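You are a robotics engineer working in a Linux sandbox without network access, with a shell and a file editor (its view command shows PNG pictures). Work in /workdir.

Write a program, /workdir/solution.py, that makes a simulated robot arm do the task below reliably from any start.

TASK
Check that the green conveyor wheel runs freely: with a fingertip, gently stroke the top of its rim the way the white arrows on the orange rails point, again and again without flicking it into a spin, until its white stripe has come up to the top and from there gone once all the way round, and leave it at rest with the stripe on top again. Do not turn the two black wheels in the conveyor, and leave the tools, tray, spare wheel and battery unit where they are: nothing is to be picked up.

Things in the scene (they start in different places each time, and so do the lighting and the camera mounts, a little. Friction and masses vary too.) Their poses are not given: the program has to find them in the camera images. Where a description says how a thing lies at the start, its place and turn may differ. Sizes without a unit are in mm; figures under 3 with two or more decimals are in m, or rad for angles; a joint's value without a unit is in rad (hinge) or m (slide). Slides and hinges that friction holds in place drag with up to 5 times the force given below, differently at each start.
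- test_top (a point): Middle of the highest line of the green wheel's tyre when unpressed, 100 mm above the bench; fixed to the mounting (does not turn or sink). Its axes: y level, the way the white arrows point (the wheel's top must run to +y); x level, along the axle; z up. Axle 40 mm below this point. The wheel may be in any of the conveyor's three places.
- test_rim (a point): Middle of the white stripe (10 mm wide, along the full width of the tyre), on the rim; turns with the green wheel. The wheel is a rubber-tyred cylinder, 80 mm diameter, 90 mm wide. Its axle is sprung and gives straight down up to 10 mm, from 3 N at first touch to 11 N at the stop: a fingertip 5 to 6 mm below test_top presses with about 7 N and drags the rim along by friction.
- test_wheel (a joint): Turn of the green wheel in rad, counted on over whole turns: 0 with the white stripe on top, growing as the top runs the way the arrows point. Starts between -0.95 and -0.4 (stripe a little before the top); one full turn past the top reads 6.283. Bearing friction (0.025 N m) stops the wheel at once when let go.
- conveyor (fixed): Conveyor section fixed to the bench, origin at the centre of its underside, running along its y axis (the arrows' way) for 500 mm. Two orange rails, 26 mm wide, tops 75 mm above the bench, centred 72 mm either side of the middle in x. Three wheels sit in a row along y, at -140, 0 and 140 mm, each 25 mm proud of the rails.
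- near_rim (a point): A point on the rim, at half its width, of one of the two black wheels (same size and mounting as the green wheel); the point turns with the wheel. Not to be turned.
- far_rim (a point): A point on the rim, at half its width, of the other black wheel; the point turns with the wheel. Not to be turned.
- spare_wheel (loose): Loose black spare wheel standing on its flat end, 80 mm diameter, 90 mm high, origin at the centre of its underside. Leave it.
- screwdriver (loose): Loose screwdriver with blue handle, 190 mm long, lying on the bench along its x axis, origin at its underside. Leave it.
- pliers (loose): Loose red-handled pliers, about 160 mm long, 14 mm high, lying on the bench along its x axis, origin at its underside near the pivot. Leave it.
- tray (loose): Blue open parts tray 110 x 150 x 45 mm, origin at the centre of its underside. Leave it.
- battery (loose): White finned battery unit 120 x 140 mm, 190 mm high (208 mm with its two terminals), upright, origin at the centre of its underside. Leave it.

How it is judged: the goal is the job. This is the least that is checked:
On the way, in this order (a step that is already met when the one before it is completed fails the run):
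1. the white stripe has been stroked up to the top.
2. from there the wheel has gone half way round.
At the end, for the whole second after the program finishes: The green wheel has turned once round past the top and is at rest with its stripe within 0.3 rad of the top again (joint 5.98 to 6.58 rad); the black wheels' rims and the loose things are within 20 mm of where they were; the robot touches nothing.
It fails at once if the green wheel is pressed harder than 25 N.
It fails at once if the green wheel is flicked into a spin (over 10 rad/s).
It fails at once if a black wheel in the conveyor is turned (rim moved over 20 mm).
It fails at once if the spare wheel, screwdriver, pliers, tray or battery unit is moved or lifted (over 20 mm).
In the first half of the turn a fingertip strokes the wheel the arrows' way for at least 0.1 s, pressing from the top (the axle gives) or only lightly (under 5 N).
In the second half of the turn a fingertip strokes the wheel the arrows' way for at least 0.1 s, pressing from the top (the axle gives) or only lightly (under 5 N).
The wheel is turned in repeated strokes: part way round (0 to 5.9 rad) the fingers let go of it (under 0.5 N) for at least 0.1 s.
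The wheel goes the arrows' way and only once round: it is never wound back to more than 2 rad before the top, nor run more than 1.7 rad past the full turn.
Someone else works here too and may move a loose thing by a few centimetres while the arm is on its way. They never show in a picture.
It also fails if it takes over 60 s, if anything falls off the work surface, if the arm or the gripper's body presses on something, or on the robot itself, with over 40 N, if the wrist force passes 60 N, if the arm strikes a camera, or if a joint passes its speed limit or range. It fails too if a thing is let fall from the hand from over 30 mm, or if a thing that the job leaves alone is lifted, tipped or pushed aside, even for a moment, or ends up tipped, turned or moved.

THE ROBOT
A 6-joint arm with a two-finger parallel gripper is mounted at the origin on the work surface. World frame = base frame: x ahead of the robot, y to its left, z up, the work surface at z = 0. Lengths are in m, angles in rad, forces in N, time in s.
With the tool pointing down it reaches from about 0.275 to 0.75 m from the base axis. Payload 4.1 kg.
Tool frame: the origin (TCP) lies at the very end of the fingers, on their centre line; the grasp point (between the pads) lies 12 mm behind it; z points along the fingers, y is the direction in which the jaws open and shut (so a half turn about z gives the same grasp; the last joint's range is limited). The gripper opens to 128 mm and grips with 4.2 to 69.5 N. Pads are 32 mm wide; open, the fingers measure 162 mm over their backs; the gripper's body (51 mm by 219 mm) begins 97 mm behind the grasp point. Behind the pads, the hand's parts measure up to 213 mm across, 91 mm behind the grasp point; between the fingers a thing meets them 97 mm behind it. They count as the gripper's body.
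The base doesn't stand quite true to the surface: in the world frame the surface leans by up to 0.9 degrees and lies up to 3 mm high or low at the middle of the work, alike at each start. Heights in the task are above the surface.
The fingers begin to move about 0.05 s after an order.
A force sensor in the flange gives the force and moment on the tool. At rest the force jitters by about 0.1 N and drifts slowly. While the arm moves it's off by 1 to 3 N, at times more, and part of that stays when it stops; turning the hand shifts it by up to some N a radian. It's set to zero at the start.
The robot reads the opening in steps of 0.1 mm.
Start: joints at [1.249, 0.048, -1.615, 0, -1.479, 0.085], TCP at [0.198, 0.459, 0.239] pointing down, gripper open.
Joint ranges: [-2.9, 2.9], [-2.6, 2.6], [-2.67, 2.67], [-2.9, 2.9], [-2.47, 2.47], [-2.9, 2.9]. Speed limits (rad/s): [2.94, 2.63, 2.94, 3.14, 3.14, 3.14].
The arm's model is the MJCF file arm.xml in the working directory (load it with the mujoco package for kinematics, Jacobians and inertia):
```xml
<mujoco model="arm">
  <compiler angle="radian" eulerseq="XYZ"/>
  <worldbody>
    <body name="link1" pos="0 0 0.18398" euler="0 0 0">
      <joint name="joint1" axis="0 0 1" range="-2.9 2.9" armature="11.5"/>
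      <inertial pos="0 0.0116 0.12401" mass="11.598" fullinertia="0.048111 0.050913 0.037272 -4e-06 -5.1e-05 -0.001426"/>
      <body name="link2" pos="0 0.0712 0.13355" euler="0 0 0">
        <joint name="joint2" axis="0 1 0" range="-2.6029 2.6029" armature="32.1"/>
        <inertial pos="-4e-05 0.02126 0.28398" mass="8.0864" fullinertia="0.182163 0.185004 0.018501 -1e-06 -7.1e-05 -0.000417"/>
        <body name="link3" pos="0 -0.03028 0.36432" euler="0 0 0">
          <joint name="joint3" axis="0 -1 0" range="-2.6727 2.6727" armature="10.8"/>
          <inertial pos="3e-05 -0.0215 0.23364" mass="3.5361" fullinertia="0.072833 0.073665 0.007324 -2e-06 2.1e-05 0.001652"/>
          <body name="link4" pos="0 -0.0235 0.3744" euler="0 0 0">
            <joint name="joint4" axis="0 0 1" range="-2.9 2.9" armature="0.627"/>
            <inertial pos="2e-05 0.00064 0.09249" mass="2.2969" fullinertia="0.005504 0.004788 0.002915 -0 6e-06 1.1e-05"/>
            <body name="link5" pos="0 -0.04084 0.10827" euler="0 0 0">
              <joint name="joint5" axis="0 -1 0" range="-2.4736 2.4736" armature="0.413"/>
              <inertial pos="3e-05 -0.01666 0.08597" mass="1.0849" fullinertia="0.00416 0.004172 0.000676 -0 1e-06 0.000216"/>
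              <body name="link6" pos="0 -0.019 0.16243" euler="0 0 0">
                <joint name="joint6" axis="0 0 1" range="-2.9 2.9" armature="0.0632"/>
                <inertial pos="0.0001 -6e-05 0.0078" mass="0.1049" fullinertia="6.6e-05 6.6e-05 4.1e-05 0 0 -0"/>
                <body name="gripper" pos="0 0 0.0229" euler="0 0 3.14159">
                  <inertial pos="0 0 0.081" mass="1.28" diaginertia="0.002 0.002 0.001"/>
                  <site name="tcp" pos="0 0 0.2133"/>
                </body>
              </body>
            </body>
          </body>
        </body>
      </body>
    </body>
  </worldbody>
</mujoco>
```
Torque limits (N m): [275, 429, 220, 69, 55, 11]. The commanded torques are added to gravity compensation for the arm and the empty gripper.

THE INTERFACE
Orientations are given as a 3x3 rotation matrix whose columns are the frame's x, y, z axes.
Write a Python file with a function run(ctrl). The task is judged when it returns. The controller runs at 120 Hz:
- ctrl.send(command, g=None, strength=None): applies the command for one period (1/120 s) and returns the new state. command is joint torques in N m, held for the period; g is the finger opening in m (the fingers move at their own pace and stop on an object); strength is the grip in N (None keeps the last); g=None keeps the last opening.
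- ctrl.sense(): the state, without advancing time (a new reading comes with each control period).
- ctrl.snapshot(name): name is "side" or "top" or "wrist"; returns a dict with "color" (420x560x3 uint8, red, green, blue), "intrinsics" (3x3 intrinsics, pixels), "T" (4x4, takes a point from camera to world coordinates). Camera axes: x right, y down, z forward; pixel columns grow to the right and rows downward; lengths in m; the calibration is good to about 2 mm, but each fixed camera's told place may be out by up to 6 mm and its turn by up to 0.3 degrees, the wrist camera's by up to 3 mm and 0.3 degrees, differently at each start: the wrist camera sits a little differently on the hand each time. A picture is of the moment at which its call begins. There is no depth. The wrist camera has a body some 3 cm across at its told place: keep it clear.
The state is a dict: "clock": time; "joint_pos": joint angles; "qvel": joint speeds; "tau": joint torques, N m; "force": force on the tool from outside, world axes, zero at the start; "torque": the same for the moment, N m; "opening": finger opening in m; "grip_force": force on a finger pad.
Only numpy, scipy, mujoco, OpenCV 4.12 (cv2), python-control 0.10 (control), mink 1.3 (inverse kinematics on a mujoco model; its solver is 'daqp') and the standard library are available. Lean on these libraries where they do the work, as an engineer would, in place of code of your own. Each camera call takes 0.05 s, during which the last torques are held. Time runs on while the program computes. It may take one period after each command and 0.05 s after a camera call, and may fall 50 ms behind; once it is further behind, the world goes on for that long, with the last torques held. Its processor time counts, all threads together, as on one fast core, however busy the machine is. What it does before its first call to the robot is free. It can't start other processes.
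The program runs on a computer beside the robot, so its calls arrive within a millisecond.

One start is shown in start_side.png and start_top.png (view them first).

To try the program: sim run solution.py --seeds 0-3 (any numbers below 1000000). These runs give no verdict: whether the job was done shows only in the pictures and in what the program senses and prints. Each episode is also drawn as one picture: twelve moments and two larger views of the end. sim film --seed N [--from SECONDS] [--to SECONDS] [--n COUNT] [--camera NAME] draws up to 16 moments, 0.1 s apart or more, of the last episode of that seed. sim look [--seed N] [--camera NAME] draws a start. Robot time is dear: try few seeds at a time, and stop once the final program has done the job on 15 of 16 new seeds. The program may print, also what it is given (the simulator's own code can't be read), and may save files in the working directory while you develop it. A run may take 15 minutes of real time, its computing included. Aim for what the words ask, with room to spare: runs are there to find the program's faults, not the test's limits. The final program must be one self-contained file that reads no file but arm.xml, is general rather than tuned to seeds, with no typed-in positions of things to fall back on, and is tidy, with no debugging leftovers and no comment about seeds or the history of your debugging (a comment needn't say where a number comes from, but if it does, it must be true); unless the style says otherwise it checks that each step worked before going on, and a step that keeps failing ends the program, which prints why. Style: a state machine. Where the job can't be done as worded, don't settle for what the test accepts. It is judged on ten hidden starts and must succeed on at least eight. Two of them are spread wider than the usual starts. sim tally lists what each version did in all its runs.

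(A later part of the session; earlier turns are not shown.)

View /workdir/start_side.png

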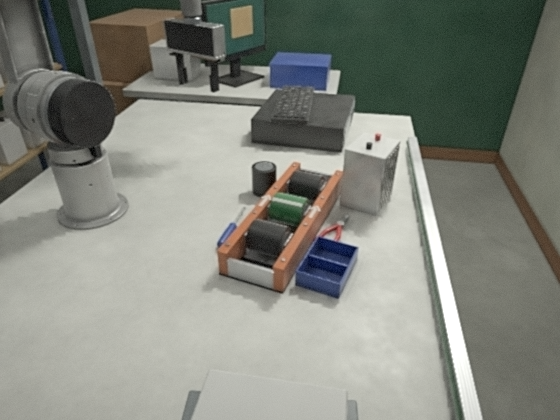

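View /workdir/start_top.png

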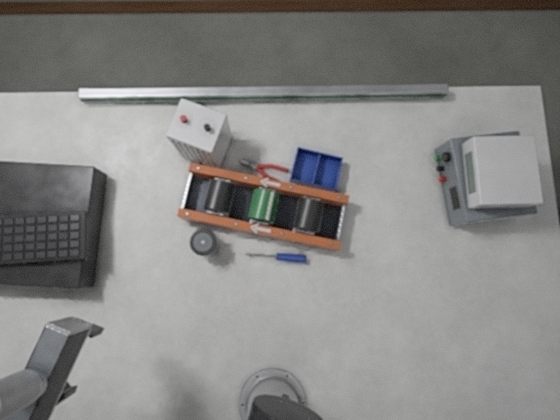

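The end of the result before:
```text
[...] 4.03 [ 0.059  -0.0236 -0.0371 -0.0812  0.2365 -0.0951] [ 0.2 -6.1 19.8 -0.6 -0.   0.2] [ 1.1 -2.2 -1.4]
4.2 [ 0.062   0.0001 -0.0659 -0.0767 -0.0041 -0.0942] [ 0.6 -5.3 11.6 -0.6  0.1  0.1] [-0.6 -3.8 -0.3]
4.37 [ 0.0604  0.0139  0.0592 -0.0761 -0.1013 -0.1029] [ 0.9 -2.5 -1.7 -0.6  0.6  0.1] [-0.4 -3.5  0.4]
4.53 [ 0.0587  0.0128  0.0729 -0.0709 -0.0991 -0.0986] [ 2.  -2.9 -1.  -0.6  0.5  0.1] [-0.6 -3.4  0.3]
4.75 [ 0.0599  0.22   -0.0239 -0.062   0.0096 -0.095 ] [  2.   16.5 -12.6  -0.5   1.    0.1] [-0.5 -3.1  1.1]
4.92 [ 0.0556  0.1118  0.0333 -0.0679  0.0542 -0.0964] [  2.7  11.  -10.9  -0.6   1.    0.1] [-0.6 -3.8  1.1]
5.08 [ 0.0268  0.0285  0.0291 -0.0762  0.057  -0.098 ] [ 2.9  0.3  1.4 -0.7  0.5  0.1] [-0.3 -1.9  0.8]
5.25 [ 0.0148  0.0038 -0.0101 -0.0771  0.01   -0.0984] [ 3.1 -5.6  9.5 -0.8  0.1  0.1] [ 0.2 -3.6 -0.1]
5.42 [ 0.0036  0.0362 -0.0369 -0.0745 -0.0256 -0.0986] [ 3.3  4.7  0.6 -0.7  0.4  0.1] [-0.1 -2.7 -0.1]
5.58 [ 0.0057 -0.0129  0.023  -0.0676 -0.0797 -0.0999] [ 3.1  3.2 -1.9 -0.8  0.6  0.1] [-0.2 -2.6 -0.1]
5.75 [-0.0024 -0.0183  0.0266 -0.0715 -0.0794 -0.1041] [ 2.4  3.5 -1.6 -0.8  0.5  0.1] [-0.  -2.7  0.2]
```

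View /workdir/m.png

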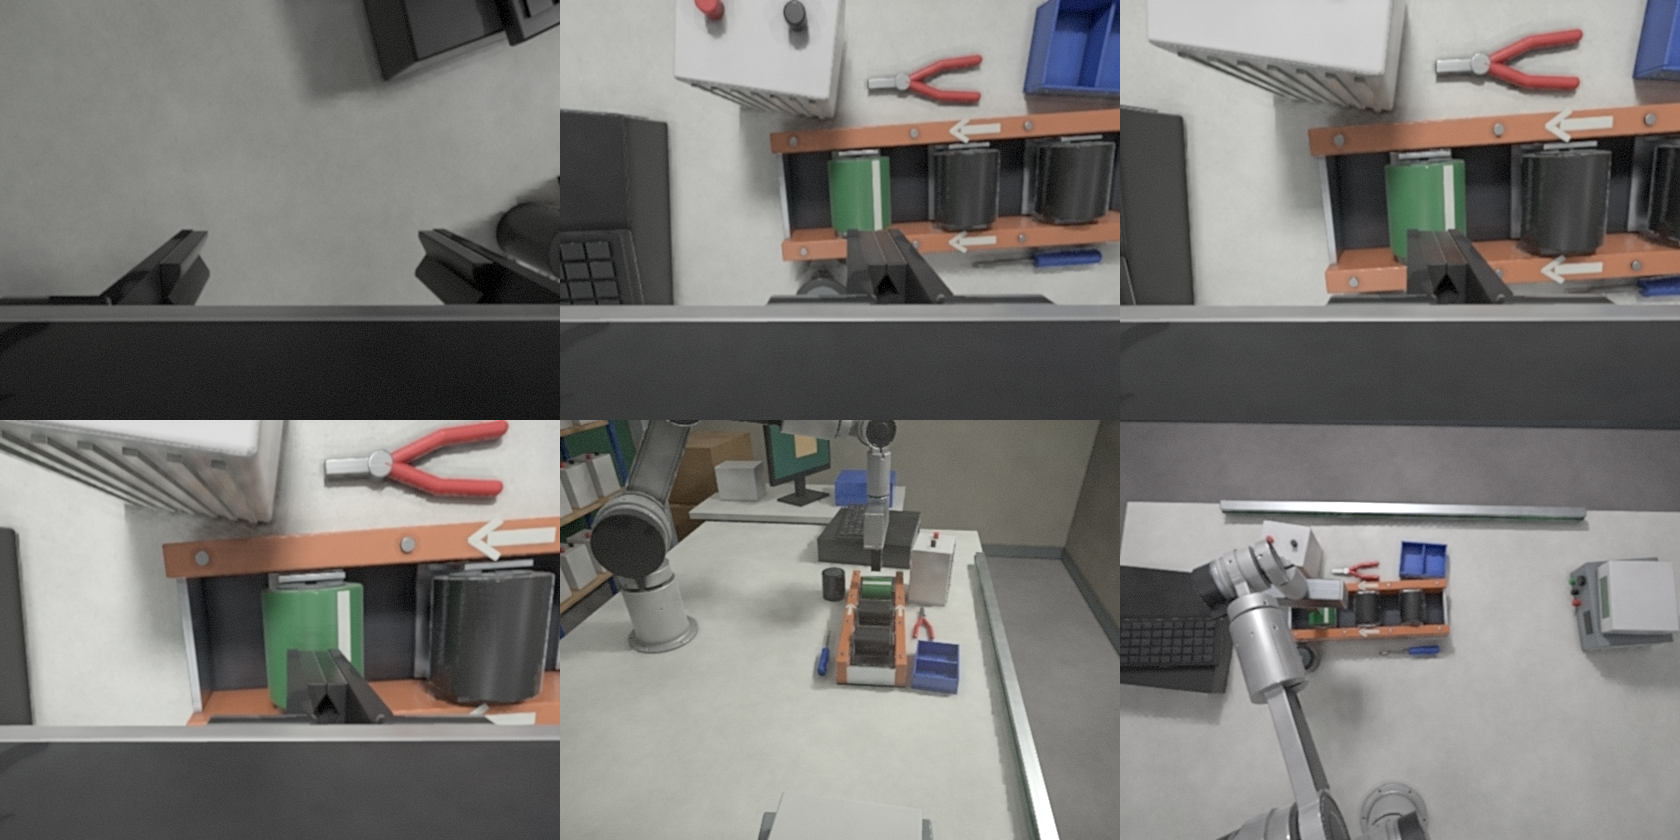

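```bash
cd /workdir; cat > solution.py <<'E'
"""Stroke the green conveyor wheel once round with the tip of the shut fingers.

The top camera finds the conveyor and its green wheel, the wrist camera refines
the place and reads the arrows, and a touch gives the height of the tyre. The
wheel is then turned in short strokes, with a look at the stripe after each.
"""
from enum import Enum, auto

import cv2
import mink
import mujoco
import numpy as np
from scipy.interpolate import CubicSpline
from scipy.ndimage import uniform_filter1d

DT = 1 / 120
TURN = 2 * np.pi
UP = np.array([0.0, 0.0, 1.0])

# Conveyor
RAIL_X, RAIL_WIDTH, RAIL_Z, RAIL_LENGTH = 0.072, 0.026, 0.075, 0.500
WHEEL_PLACES = (-0.140, 0.0, 0.140)
RADIUS, TOP_Z, STRIPE_WIDTH = 0.040, 0.100, 0.010

# Hand
TIP_HALF_WIDTH = 0.007      # flat end of the shut fingers, along the stroke
GRIP = 25.0
TRAVEL_Z = 0.270            # fingertips clear the battery unit
SURVEY_BACK = 0.065         # hand set back so that the fingers hide neither rail
LOOK_BACK, LOOK_LIFT = 0.025, 0.025

# Strokes
PROBE_RANGE = 0.010         # the tyre is sought this far either side of TOP_Z
TOUCH_FORCE = 2.0
PRESS_DEPTH = 0.0055
PRESS_FORCE = (3.5, 16.0)   # accepted range of the press
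FORCE_LIMIT = 18.0
STROKE_ANGLE = 1.0
STRIPE_VIEW = 1.15          # the stripe is sought this far either side of the top
ON_TOP = 0.08               # the stripe counts as on top from this far before it
PAST_TOP = 0.25             # ... to this far past it

TRIES = 3
TIME_LIMIT = 55.0


class StepFailed(Exception):
    """A step did not work; it may be tried again."""


class Abort(Exception):
    """It is not safe or not possible to go on."""


class Arm:
    """Computed-torque control along fingertip paths, with the tool pointing down."""

    KP, KD, KI = 900.0, 55.0, 4000.0
    TORQUE_LIMIT = np.array([275.0, 429.0, 220.0, 69.0, 55.0, 11.0])

    def __init__(self, ctrl):
        self.model = mujoco.MjModel.from_xml_path("arm.xml")
        self.model.opt.gravity[:] = 0
        self.data = mujoco.MjData(self.model)
        self.config = mink.Configuration(self.model)
        self.task = mink.FrameTask("tcp", "site", position_cost=1.0, orientation_cost=0.3)
        self.limits = [mink.ConfigurationLimit(self.model)]
        self.ctrl = ctrl
        self.state = ctrl.sense()
        self.target = np.array(self.state["joint_pos"])
        self.integral = np.zeros(6)
        self.rotation = self._pose(self.target).rotation()

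    def _pose(self, q):
        self.config.update(q)
        return self.config.get_transform_frame_to_world("tcp", "site")

    def _solve(self, point, q):
        self.task.set_target(mink.SE3.from_rotation_and_translation(self.rotation, point))
        self.config.update(q)
        for _ in range(40):
            if np.abs(self.task.compute_error(self.config)).max() < 2e-5:
                return self.config.q
            step = mink.solve_ik(self.config, [self.task], 1.0, "daqp", 1e-8, limits=self.limits)
            self.config.integrate_inplace(step / max(1.0, np.abs(step).max() / 0.4), 1.0)
        raise Abort(f"the point {np.round(point, 3)} is out of reach")

    def _send(self, q, speed=0.0, accel=0.0):
        self.target = q
        error = q - self.state["joint_pos"]
        self.integral += error * DT
        self.data.qpos[:] = self.state["joint_pos"]
        self.data.qvel[:] = self.state["qvel"]
        self.data.qacc[:] = (accel + self.KP * error + self.KI * self.integral
                             + self.KD * (speed - self.data.qvel))
        mujoco.mj_inverse(self.model, self.data)
        torque = np.clip(self.data.qfrc_inverse, -self.TORQUE_LIMIT, self.TORQUE_LIMIT)
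        self.state = self.ctrl.send(torque, g=0.0, strength=GRIP)

    def _play(self, knots, duration, watch=None):
        """Pass through joint knots with minimum-jerk timing; True if `watch` stopped it."""
        path = CubicSpline(np.linspace(0, 1, len(knots)), knots)
        u = np.linspace(0, 1, round(duration / DT) + 1)[1:, None]
        s = (10 * u**3 - 15 * u**4 + 6 * u**5).ravel()
        ds = 30 * u**2 * (1 - u)**2 / duration
        dds = 60 * u * (1 - u) * (1 - 2 * u) / duration**2
        for q, speed, accel in zip(path(s), path(s, 1) * ds, path(s, 2) * ds**2 + path(s, 1) * dds):
            self._send(q, speed, accel)
            if watch is not None and watch():
                return True
        return False

    @property
    def tip(self):
        return self._pose(self.state["joint_pos"]).translation()

    @property
    def force(self):
        return np.array(self.state["force"])

    def hold(self, duration):
        """Keep still and return the mean force."""
        forces = []
        for _ in range(round(duration / DT)):
            self._send(self.target)
            forces.append(self.force)
        return np.mean(forces, axis=0)

    def follow(self, points, duration, watch=None):
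        """Move the fingertip from where it is through evenly spaced points."""
        knots = [self.target]
        for point in points:
            knots.append(self._solve(point, knots[-1]))
        return self._play(knots, duration, watch)

    def line(self, point, duration, watch=None):
        start = self._pose(self.target).translation()
        return self.follow(np.linspace(start, point, 3)[1:], duration, watch)

    def swing(self, point, across):
        """Move in joint space to `point`, ending with the tool's x axis along +-`across`."""
        x = across * np.copysign(1.0, across @ point)
        self.rotation = mink.SO3.from_matrix(np.column_stack([x, np.cross(-UP, x), -UP]))
        seed = self.target.copy()
        seed[0] = np.arctan2(point[1], point[0])
        goal = self._solve(point, seed)
        self._play([self.target, goal], 0.8 + np.abs(goal - self.target).max())

    def photo(self, camera):
        self.hold(0.2)
        shot = self.ctrl.snapshot(camera)
        self.state = self.ctrl.sense()
        return shot


class Frame:
    """A level frame: x along the axles, y along the conveyor, z up."""

    def __init__(self, origin, yaw):
        self.origin = np.array(origin, float)
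        self.yaw = yaw
        self.x = np.array([np.cos(yaw), np.sin(yaw), 0.0])
        self.y = np.cross(UP, self.x)

    def at(self, x, y, z):
        """World coordinates of local ones, which broadcast against each other."""
        local = np.stack(np.broadcast_arrays(x, y, z), axis=-1)
        return self.origin + local @ np.array([self.x, self.y, UP])

    def local(self, point):
        return np.array([self.x, self.y, UP]) @ (point - self.origin)


def colours(shot, points):
    """The picture's colours at a 2-D grid of world points."""
    pose = np.asarray(shot["T"])
    rays = (points - pose[:3, 3]) @ (pose[:3, :3] @ np.asarray(shot["intrinsics"]).T)
    pixels = (rays[..., :2] / rays[..., 2:]).astype(np.float32)
    return cv2.remap(shot["color"], pixels, None, cv2.INTER_LINEAR)


def in_hsv(image, low, high):
    return cv2.inRange(cv2.cvtColor(image, cv2.COLOR_RGB2HSV), low, high) > 0


def is_orange(image):
    return in_hsv(image, (5, 80, 60), (20, 255, 255))


def is_green(image):
    return in_hsv(image, (45, 55, 25), (85, 255, 255))


def fit_rails(shot, grid, yaws):
    """The frame midway between the two orange rails, centred on their visible length."""
    points = grid[is_orange(colours(shot, grid))]
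    if len(points) < 300:
        raise StepFailed("no orange rails in the picture")
    cell = 0.002
    edges = np.arange(-1.2, 1.2, cell)
    gauge = round(2 * RAIL_X / cell)

    def votes(axis, chosen, width):
        counts = np.bincount(((chosen @ axis - edges[0]) / cell).astype(int), minlength=len(edges))
        return uniform_filter1d(counts.astype(float), round(width / cell))

    def rail_pair(yaw):
        band = votes(Frame(np.zeros(3), yaw).x, points[::3], RAIL_WIDTH)
        both = np.minimum(band[:-gauge], band[gauge:])
        return both.max(), edges[both.argmax()] + RAIL_X, yaw

    _, middle, yaw = max(map(rail_pair, yaws))
    frame = Frame(np.zeros(3), yaw)
    points = points[np.abs(np.abs(points @ frame.x - middle) - RAIL_X) < 0.8 * RAIL_WIDTH]
    centre = edges[votes(frame.y, points, RAIL_LENGTH).argmax()]
    points = points[np.abs(points @ frame.y - centre) < RAIL_LENGTH / 2 + 0.02]
    x, y = points @ frame.x, points @ frame.y
    side = np.sign(x - middle)
    (middle, slope, half_gauge), *_ = np.linalg.lstsq(
        np.column_stack([np.ones_like(y), y - y.mean(), side]), x, rcond=None)
    first, last = np.percentile(y, [1, 99])
    if abs(half_gauge - RAIL_X) > 0.008 or last - first < 0.6 * RAIL_LENGTH:
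        raise StepFailed("the orange patches do not have the shape of the rails")
    return Frame(frame.at(middle, (first + last) / 2, 0.0), yaw - np.arctan(slope))


def find_wheel(shot):
    """The rough frame of the green wheel's top, from a picture of the whole bench."""
    grid = Frame(np.zeros(3), 0.0).at(np.arange(0.0, 0.9, 0.004)[:, None],
                                      np.arange(-0.7, 0.7, 0.004), RAIL_Z)
    rails = fit_rails(shot, grid, np.radians(np.arange(-90, 90, 2.0)))
    patch = np.linspace(-0.03, 0.03, 15)
    green = [is_green(colours(shot, rails.at(patch[:, None], place + patch, TOP_Z - 0.01))).mean()
             for place in WHEEL_PLACES]
    second, best = np.sort(green)[-2:]
    if best < 0.25 or second > best / 2:
        raise StepFailed("no single green wheel in the conveyor")
    return Frame(rails.at(0.0, WHEEL_PLACES[np.argmax(green)], TOP_Z), rails.yaw)


def read_arrows(shot, wheel):
    """+1 if the white arrows point along the frame's y axis, -1 if against it."""
    across, along = np.arange(-0.012, 0.0125, 0.001), np.arange(-0.25, 0.25, 0.001)
    signs = []
    for rail in (-RAIL_X, RAIL_X):
        strip = colours(shot, wheel.at(rail + across[:, None], along, RAIL_Z - TOP_Z))
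        orange = is_orange(strip)
        if not orange.any():
            continue
        white = ~orange & (strip.min(axis=2) > 0.8 * np.median(strip[orange][:, 0]))
        white[[0, 1, -2, -1]] = False
        count, labels, stats, _ = cv2.connectedComponentsWithStats(white.astype(np.uint8))
        for label in range(1, count):
            _, _, length, width, area = stats[label]
            if 45 < length < 100 and area > 250 and area < 0.8 * length * width:
                rows, columns = np.nonzero(labels == label)
                # The barbs, far from the arrow's centre line, lie towards its head.
                lean = np.corrcoef(np.abs(rows - rows.mean()), columns)[0, 1]
                if abs(lean) > 0.1:
                    signs.append(np.sign(lean))
    if len(set(signs)) != 1:
        raise StepFailed("the arrows on the rails cannot be read")
    return signs[0]


def centre_on_tyre(shot, wheel, band):
    """Shift the frame along y to midway between the green tyre's two outlines."""
    along = np.arange(-0.07, 0.07, 0.0005)
    green = is_green(colours(shot, wheel.at(band[:, None], along, -RADIUS))).mean(axis=0) > 0.5
    if not green.any():
        raise StepFailed("the wrist camera does not see the green wheel")
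    first, last = along[green][[0, -1]]
    if abs(last - first - 2 * RADIUS) > 0.012:
        raise StepFailed(f"the green patch is {1e3 * (last - first):.0f} mm across, unlike the wheel")
    return Frame(wheel.at(0.0, (first + last) / 2, 0.0), wheel.yaw)


def find_stripe(shot, wheel, band):
    """The stripe's angle from the top, or None if it is out of sight."""
    step = 0.01
    angles = np.arange(-STRIPE_VIEW - 0.2, STRIPE_VIEW + 0.2, step)
    tyre = wheel.at(band[:, None], RADIUS * np.sin(angles), RADIUS * (np.cos(angles) - 1))
    red, green, _ = np.median(colours(shot, tyre), axis=0).T
    paleness = red / (green + 1.0)
    width = round(STRIPE_WIDTH / RADIUS / step)
    score = uniform_filter1d(paleness, width // 2) * uniform_filter1d(red, width // 2)
    peak = score.argmax()
    if paleness[peak] < 0.85 or red[peak] < 1.6 * np.median(red):
        return None
    near = np.abs(angles - angles[peak]) < STRIPE_WIDTH / RADIUS
    angle = angles[near & (red > (red[peak] + np.median(red)) / 2)].mean()
    return angle if abs(angle) < STRIPE_VIEW else None


def stroke_path(angle, depth):
    """Fingertip (y, z), from the top of the tyre, that roll the wheel on by `angle`.

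    The flat of the tip rolls over the top; before and after that, one of its
    edges carries the rim along an arc.
    """
    roll = np.linspace(-angle / 2, angle / 2, 7)
    flat = np.clip(RADIUS * roll, -TIP_HALF_WIDTH, TIP_HALF_WIDTH)
    arc = roll - flat / RADIUS
    return flat + RADIUS * np.sin(arc), RADIUS * (np.cos(arc) - 1) - depth


class State(Enum):
    FIND_WHEEL = auto()
    SURVEY = auto()
    FEEL_TOP = auto()
    LOOK = auto()
    STROKE = auto()
    WITHDRAW = auto()
    DONE = auto()


class WheelCheck:
    """The state machine: each step checks its result and returns the next state."""

    def __init__(self, ctrl):
        self.arm = Arm(ctrl)
        self.wheel = None       # frame at the top of the green tyre
        self.angle = None       # turn of the wheel, 0 with the stripe first on top
        self.in_sight = False   # the stripe was seen at the last look
        self.goal = 0.0         # first the top, then once round
        self.last_stroke = 0.0
        self.stalls = 0

    def run(self):
        steps = {State.FIND_WHEEL: self.find_wheel, State.SURVEY: self.survey,
                 State.FEEL_TOP: self.feel_top, State.LOOK: self.look,
                 State.STROKE: self.stroke, State.WITHDRAW: self.withdraw}
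        state, failures = State.FIND_WHEEL, 0
        try:
            while state is not State.DONE:
                if self.arm.state["clock"] > TIME_LIMIT and state is not State.WITHDRAW:
                    raise Abort("out of time")
                try:
                    state, failures = steps[state](), 0
                except StepFailed as why:
                    failures += 1
                    if failures == TRIES:
                        raise Abort(f"{why} ({TRIES} tries)") from why
                    print(f"{state.name}: {why}; trying again")
        except Abort as why:
            print(f"Stopped in {state.name}: {why}")
            self.rise()

    @property
    def away(self):
        """+1 if the frame's x axis points away from the robot, else -1."""
        return np.copysign(1.0, self.wheel.x @ self.wheel.origin)

    def go_to_look(self):
        """Hover over the near side of the tyre, leaving the far side in the camera's view."""
        self.arm.line(self.wheel.at(-self.away * LOOK_BACK, -RADIUS / 2, LOOK_LIFT), 0.55)

    def rise(self):
        tip = self.arm.tip
        self.arm.line(tip + UP * np.clip(TRAVEL_Z - tip[2], 0.0, 0.1), 0.8)
        self.arm.hold(0.2)

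    def find_wheel(self):
        self.wheel = find_wheel(self.arm.photo("top"))
        self.rise()
        return State.SURVEY

    def survey(self):
        """Refine the wheel's frame from close by and turn its y axis the arrows' way."""
        wheel = self.wheel
        self.arm.swing(wheel.at(-self.away * SURVEY_BACK, 0.0, TRAVEL_Z - TOP_Z), wheel.x)
        shot = self.arm.photo("wrist")
        if self.arm.state["opening"] > 0.003:
            raise StepFailed("the fingers have not shut")
        grid = wheel.at(np.arange(-0.12, 0.12, 0.002)[:, None], np.arange(-0.4, 0.4, 0.003),
                        RAIL_Z - TOP_Z)
        rails = fit_rails(shot, grid, wheel.yaw + np.radians(np.arange(-3.0, 3.5, 1.0)))
        wheel = Frame(rails.at(0.0, rails.local(wheel.origin)[1], TOP_Z), rails.yaw)
        wheel = centre_on_tyre(shot, wheel, np.linspace(-0.03, 0.03, 31))
        backwards = read_arrows(shot, wheel) < 0
        self.wheel = Frame(wheel.origin, wheel.yaw + np.pi * backwards)
        self.arm.swing(self.wheel.at(0.0, 0.0, TRAVEL_Z - TOP_Z), wheel.x)
        self.arm.line(self.wheel.at(0.0, 0.0, LOOK_LIFT), 1.0)
        return State.FEEL_TOP

    def feel_top(self):
        """Find the height of the tyre by touch, and check that its axle gives."""
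        arm = self.arm
        arm.line(self.wheel.at(0.0, 0.0, PROBE_RANGE), 0.6)
        arm.hold(0.2)
        free = arm.hold(0.15)
        touched = arm.line(self.wheel.at(0.0, 0.0, -PROBE_RANGE), 2.6,
                           lambda: arm.force[2] - free[2] > TOUCH_FORCE)
        if not touched:
            raise StepFailed("no touch at the height of the tyre")
        wheel = Frame(self.wheel.at(0.0, 0.0, self.wheel.local(arm.tip)[2]), self.wheel.yaw)
        self.press(wheel.at(0.0, 0.0, -PRESS_DEPTH), free)
        self.wheel = wheel
        arm.line(wheel.at(0.0, 0.0, PROBE_RANGE), 0.5)
        print(f"Top of the tyre at {np.round(wheel.origin, 4)}, "
              f"arrows heading {np.degrees(np.arctan2(wheel.y[1], wheel.y[0])):.1f} deg")
        return State.LOOK

    def guard(self, free):
        """A watch for a move in contact, which aborts on too great a force."""
        def watch():
            if np.linalg.norm(self.arm.force - free) > FORCE_LIMIT:
                raise Abort(f"more than {FORCE_LIMIT:.0f} N on the fingertip")
        return watch

    def press(self, point, free):
        """Press down to `point` and return the force; let go if it is not the axle spring's."""
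        self.arm.line(point, 0.5, self.guard(free))
        force = (self.arm.hold(0.1) - free)[2]
        if not PRESS_FORCE[0] < force < PRESS_FORCE[1]:
            self.arm.line(point + UP * (PRESS_DEPTH + PROBE_RANGE), 0.5)
            raise StepFailed(f"the fingertip presses with {force:.1f} N")
        return force

    def look(self):
        """Update the wheel's angle from the stripe and decide what comes next."""
        self.go_to_look()
        shot = self.arm.photo("wrist")
        band = self.away * np.linspace(0.0, 0.03, 21)
        self.wheel = centre_on_tyre(shot, self.wheel, band)
        self.track(find_stripe(shot, self.wheel, band))
        print(f"Wheel at {self.angle:.2f} rad ({'seen' if self.in_sight else 'reckoned'})")
        if self.in_sight and self.angle > self.goal - ON_TOP:
            if self.goal == TURN:
                if self.angle > TURN + PAST_TOP:
                    raise Abort("the stripe has run past the top")
                return State.WITHDRAW
            self.goal = TURN
        return State.STROKE

    def track(self, stripe):
        """Count the turn on from the last stroke and, where it is in sight, the stripe."""
        if self.angle is None:
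            if stripe is None:
                raise StepFailed("the white stripe is not to be seen")
            self.angle, self.in_sight = stripe, True
            return
        expected = self.angle + self.last_stroke
        if stripe is None:
            if self.in_sight and abs(expected - self.goal * round(expected / TURN)) < STRIPE_VIEW - 0.4:
                raise StepFailed("the stripe should be in sight but is not")
            if expected > TURN + 1.0:
                raise Abort("the stripe has not come round again")
            self.angle, self.in_sight = expected, False
            return
        angle = stripe + TURN * round((expected - stripe) / TURN)
        stalled = self.in_sight and angle - self.angle < 0.25 * self.last_stroke
        self.stalls = self.stalls + 1 if stalled else 0
        if self.stalls == TRIES:
            raise Abort("the wheel does not follow the fingertip: it does not run freely")
        self.angle, self.in_sight = angle, True

    def stroke(self):
        """Press on the tyre, roll it the arrows' way and let go."""
        arm, wheel = self.arm, self.wheel
        angle = STROKE_ANGLE
        if self.in_sight:
            angle = min(angle, self.goal - self.angle)
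        ys, zs = stroke_path(angle, PRESS_DEPTH)
        path = wheel.at(0.0, ys, zs)
        arm.line(wheel.at(0.0, ys[0], 0.006), 0.55)
        self.press(path[0], free := arm.hold(0.1))
        arm.follow(path[1:], 0.4 + 0.6 * angle, self.guard(free))
        arm.line(wheel.at(0.0, ys[-1], PROBE_RANGE), 0.45)
        self.last_stroke = angle
        return State.LOOK

    def withdraw(self):
        self.rise()
        print(f"Done: the wheel went once round and rests with its stripe "
              f"{self.angle - TURN:+.2f} rad from the top")
        return State.DONE


def run(ctrl):
    WheelCheck(ctrl).run()
E
cat > dev.py <<'E'
import numpy as np, pickle, time, os
ns={'__name__':'sol'}
exec(compile(open('solution.py').read(),'solution.py','exec'),ns)
class P:
    def __init__(s,c): s.c=c; s.log=[]; s.pics=[]; s.w=None
    def sense(s): return s.c.sense()
    def send(s,t,**k):
        r=s.c.send(t,**k); s.log.append(np.r_[r['clock'],r['joint_pos'],r['force'],s.w.arm.target]); return r
    def snapshot(s,n):
        x=s.c.snapshot(n); w=s.w.wheel; s.pics.append((n,x,None if w is None else (w.origin,w.yaw),s.log[-1][0])); return x
def run(ctrl):
    p=P(ctrl); p.w=ns['WheelCheck'](p)
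    try: p.w.run()
    finally:
        T=p.pics[0][1]['T']; name='d/r_%d.pk'%int(abs(T[0][3]*1e5+T[1][3]*1e6)); print(name)
        pickle.dump((p.pics,np.array(p.log)),open(name,'wb'))
E
python3 -c "
import solution as S,pickle,cv2,time,numpy as np
p,L=pickle.load(open('d/ex1.pk','rb'))
t=time.process_time();w=S.find_wheel(p['top']);print(time.process_time()-t,w.origin,w.yaw)
for i in range(1,13):
    s=dict(p['top']);s['color']=cv2.imread(f'pics/look_{i}.png')[...,::-1].copy()
    try: v=S.find_wheel(s);print(i,v.origin,np.degrees(v.yaw))
    except Exception as e: print(i,e)
for k in ['w0','w1','w2']:
    s=p[k];b=np.linspace(.02,.035,11)
    g=w.at(np.arange(-0.12, 0.12, 0.002)[:, None], np.arange(-0.4, 0.4, 0.003),-.025)
    r=S.fit_rails(s,g,w.yaw+np.radians(np.arange(-3,3.5)))
    v=S.Frame(r.at(0,r.local(w.origin)[1],.1),r.yaw)
    v=S.centre_on_tyre(s,v,b);print(v.origin,v.yaw,S.find_stripe(s,v,b),S.read_arrows(s,v))
"
```

```text
0.009380630999999973 [0.61128729 0.23704693 0.1       ] 0.0684946070782912
1 [0.60255881 0.11071433 0.1       ] 5.464675487377361
2 [ 0.58486131 -0.16514288  0.1       ] -4.158201628779691
3 [0.5521079  0.15471641 0.1       ] 7.96898661491242
4 [0.48018795 0.00562771 0.1       ] -20.836323798598386
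5 [ 0.50802644 -0.10991643  0.1       ] 5.018430043531555
6 [ 0.48778846 -0.06546512  0.1       ] 22.25521528275347
7 [0.61128729 0.23704693 0.1       ] 3.924451904992981
8 [ 0.61575214 -0.09641404  0.1       ] -6.195167543922955
9 [ 0.63059944 -0.12151403  0.1       ] 23.70132485254647
10 [ 0.45843824 -0.16890135  0.1       ] -16.851951215175152
11 [0.48409539 0.21522027 0.1       ] 4.664427852914454
12 [0.44573681 0.15232339 0.1       ] 17.728098424299088
[0.61788872 0.23870051 0.1       ] 0.06071088092911425 -0.44499999999999895 1.0
[0.61824996 0.23822693 0.1       ] 0.06147676198420118 -0.429999999999999 1.0
Traceback (most recent call last):
  File "<string>", line 12, in <module>
    r=S.fit_rails(s,g,w.yaw+np.radians(np.arange(-3,3.5)))
  File "/workdir/solution.py", line 223, in fit_rails
    raise StepFailed("the orange patches do not have the shape of the rails")
solution.StepFailed: the orange patches do not have the shape of the rails
```

```bash
cd /workdir; sim run dev.py --seeds 7; cat > an.py <<'E'
import sys,pickle,cv2,numpy as np,mujoco,solution as S
import matplotlib; matplotlib.use('Agg'); import matplotlib.pyplot as plt
P,L=pickle.load(open(sys.argv[1],'rb'))
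m=mujoco.MjModel.from_xml_path('arm.xml');d=mujoco.MjData(m)
def fk(q): d.qpos[:]=q;mujoco.mj_kinematics(m,d);return d.site_xpos[0].copy()
w=S.Frame(*P[-1][2]);X=np.array([w.local(fk(q)) for q in L[:,1:7]]);Xd=np.array([w.local(fk(q)) for q in L[:,10:16]]);F=L[:,7:10]@np.array([w.x,w.y,S.UP]).T
f,a=plt.subplots(3,1,figsize=(18,11),sharex=True)
a[0].plot(L[:,0],X*1e3);a[0].set_ylim(-30,30);a[1].plot(L[:,0],F);a[2].plot(L[:,0],(X-Xd)*1e3)
[x.grid() for x in a];plt.tight_layout();plt.savefig('p.png',dpi=90)
im=[x[1]['color'][:320,80:480,::-1] for x in P[1:]]
while len(im)%4: im.append(im[0]*0)
cv2.imwrite('m.png',np.vstack([np.hstack(im[i:i+4]) for i in range(0,len(im),4)]))
print('max gaps',np.sort(np.diff(L[:,0]))[-25:].round(3))
E
python3 an.py $(ls -t d/r_*|head -1)
```

```text
seed 7: ran (38.91 s)
  peaks (forces smoothed over 0.04 s; joint_speed as a share of its limit): {'wrist_N': 9.69, 'joint_speed': 0.31}
  printed:
    Top of the tyre at [0.6157 0.2398 0.1   ], arrows heading 93.9 deg
    Wheel at -0.49 rad (seen)
    Wheel at 0.01 rad (seen)
    Wheel at 1.01 rad (reckoned)
    Wheel at 2.01 rad (reckoned)
    Wheel at 3.01 rad (reckoned)
    Wheel at 4.01 rad (reckoned)
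    Wheel at 5.01 rad (reckoned)
    Wheel at 5.90 rad (seen)
    Wheel at 6.28 rad (seen)
    Done: the wheel went once round and rests with its stripe +0.00 rad from the top
    d/r_42507.pk
seed 7 drawn, picture: /workdir/pics/film_2_7.png
1 run
max gaps [0.008 0.008 0.008 0.008 0.008 0.008 0.008 0.008 0.008 0.008 0.008 0.008
 0.008 0.008 0.058 0.058 0.058 0.058 0.058 0.058 0.058 0.058 0.058 0.058
 0.058]
```

View /workdir/p.png

View /workdir/m.png

View /workdir/pics/film_2_7.png

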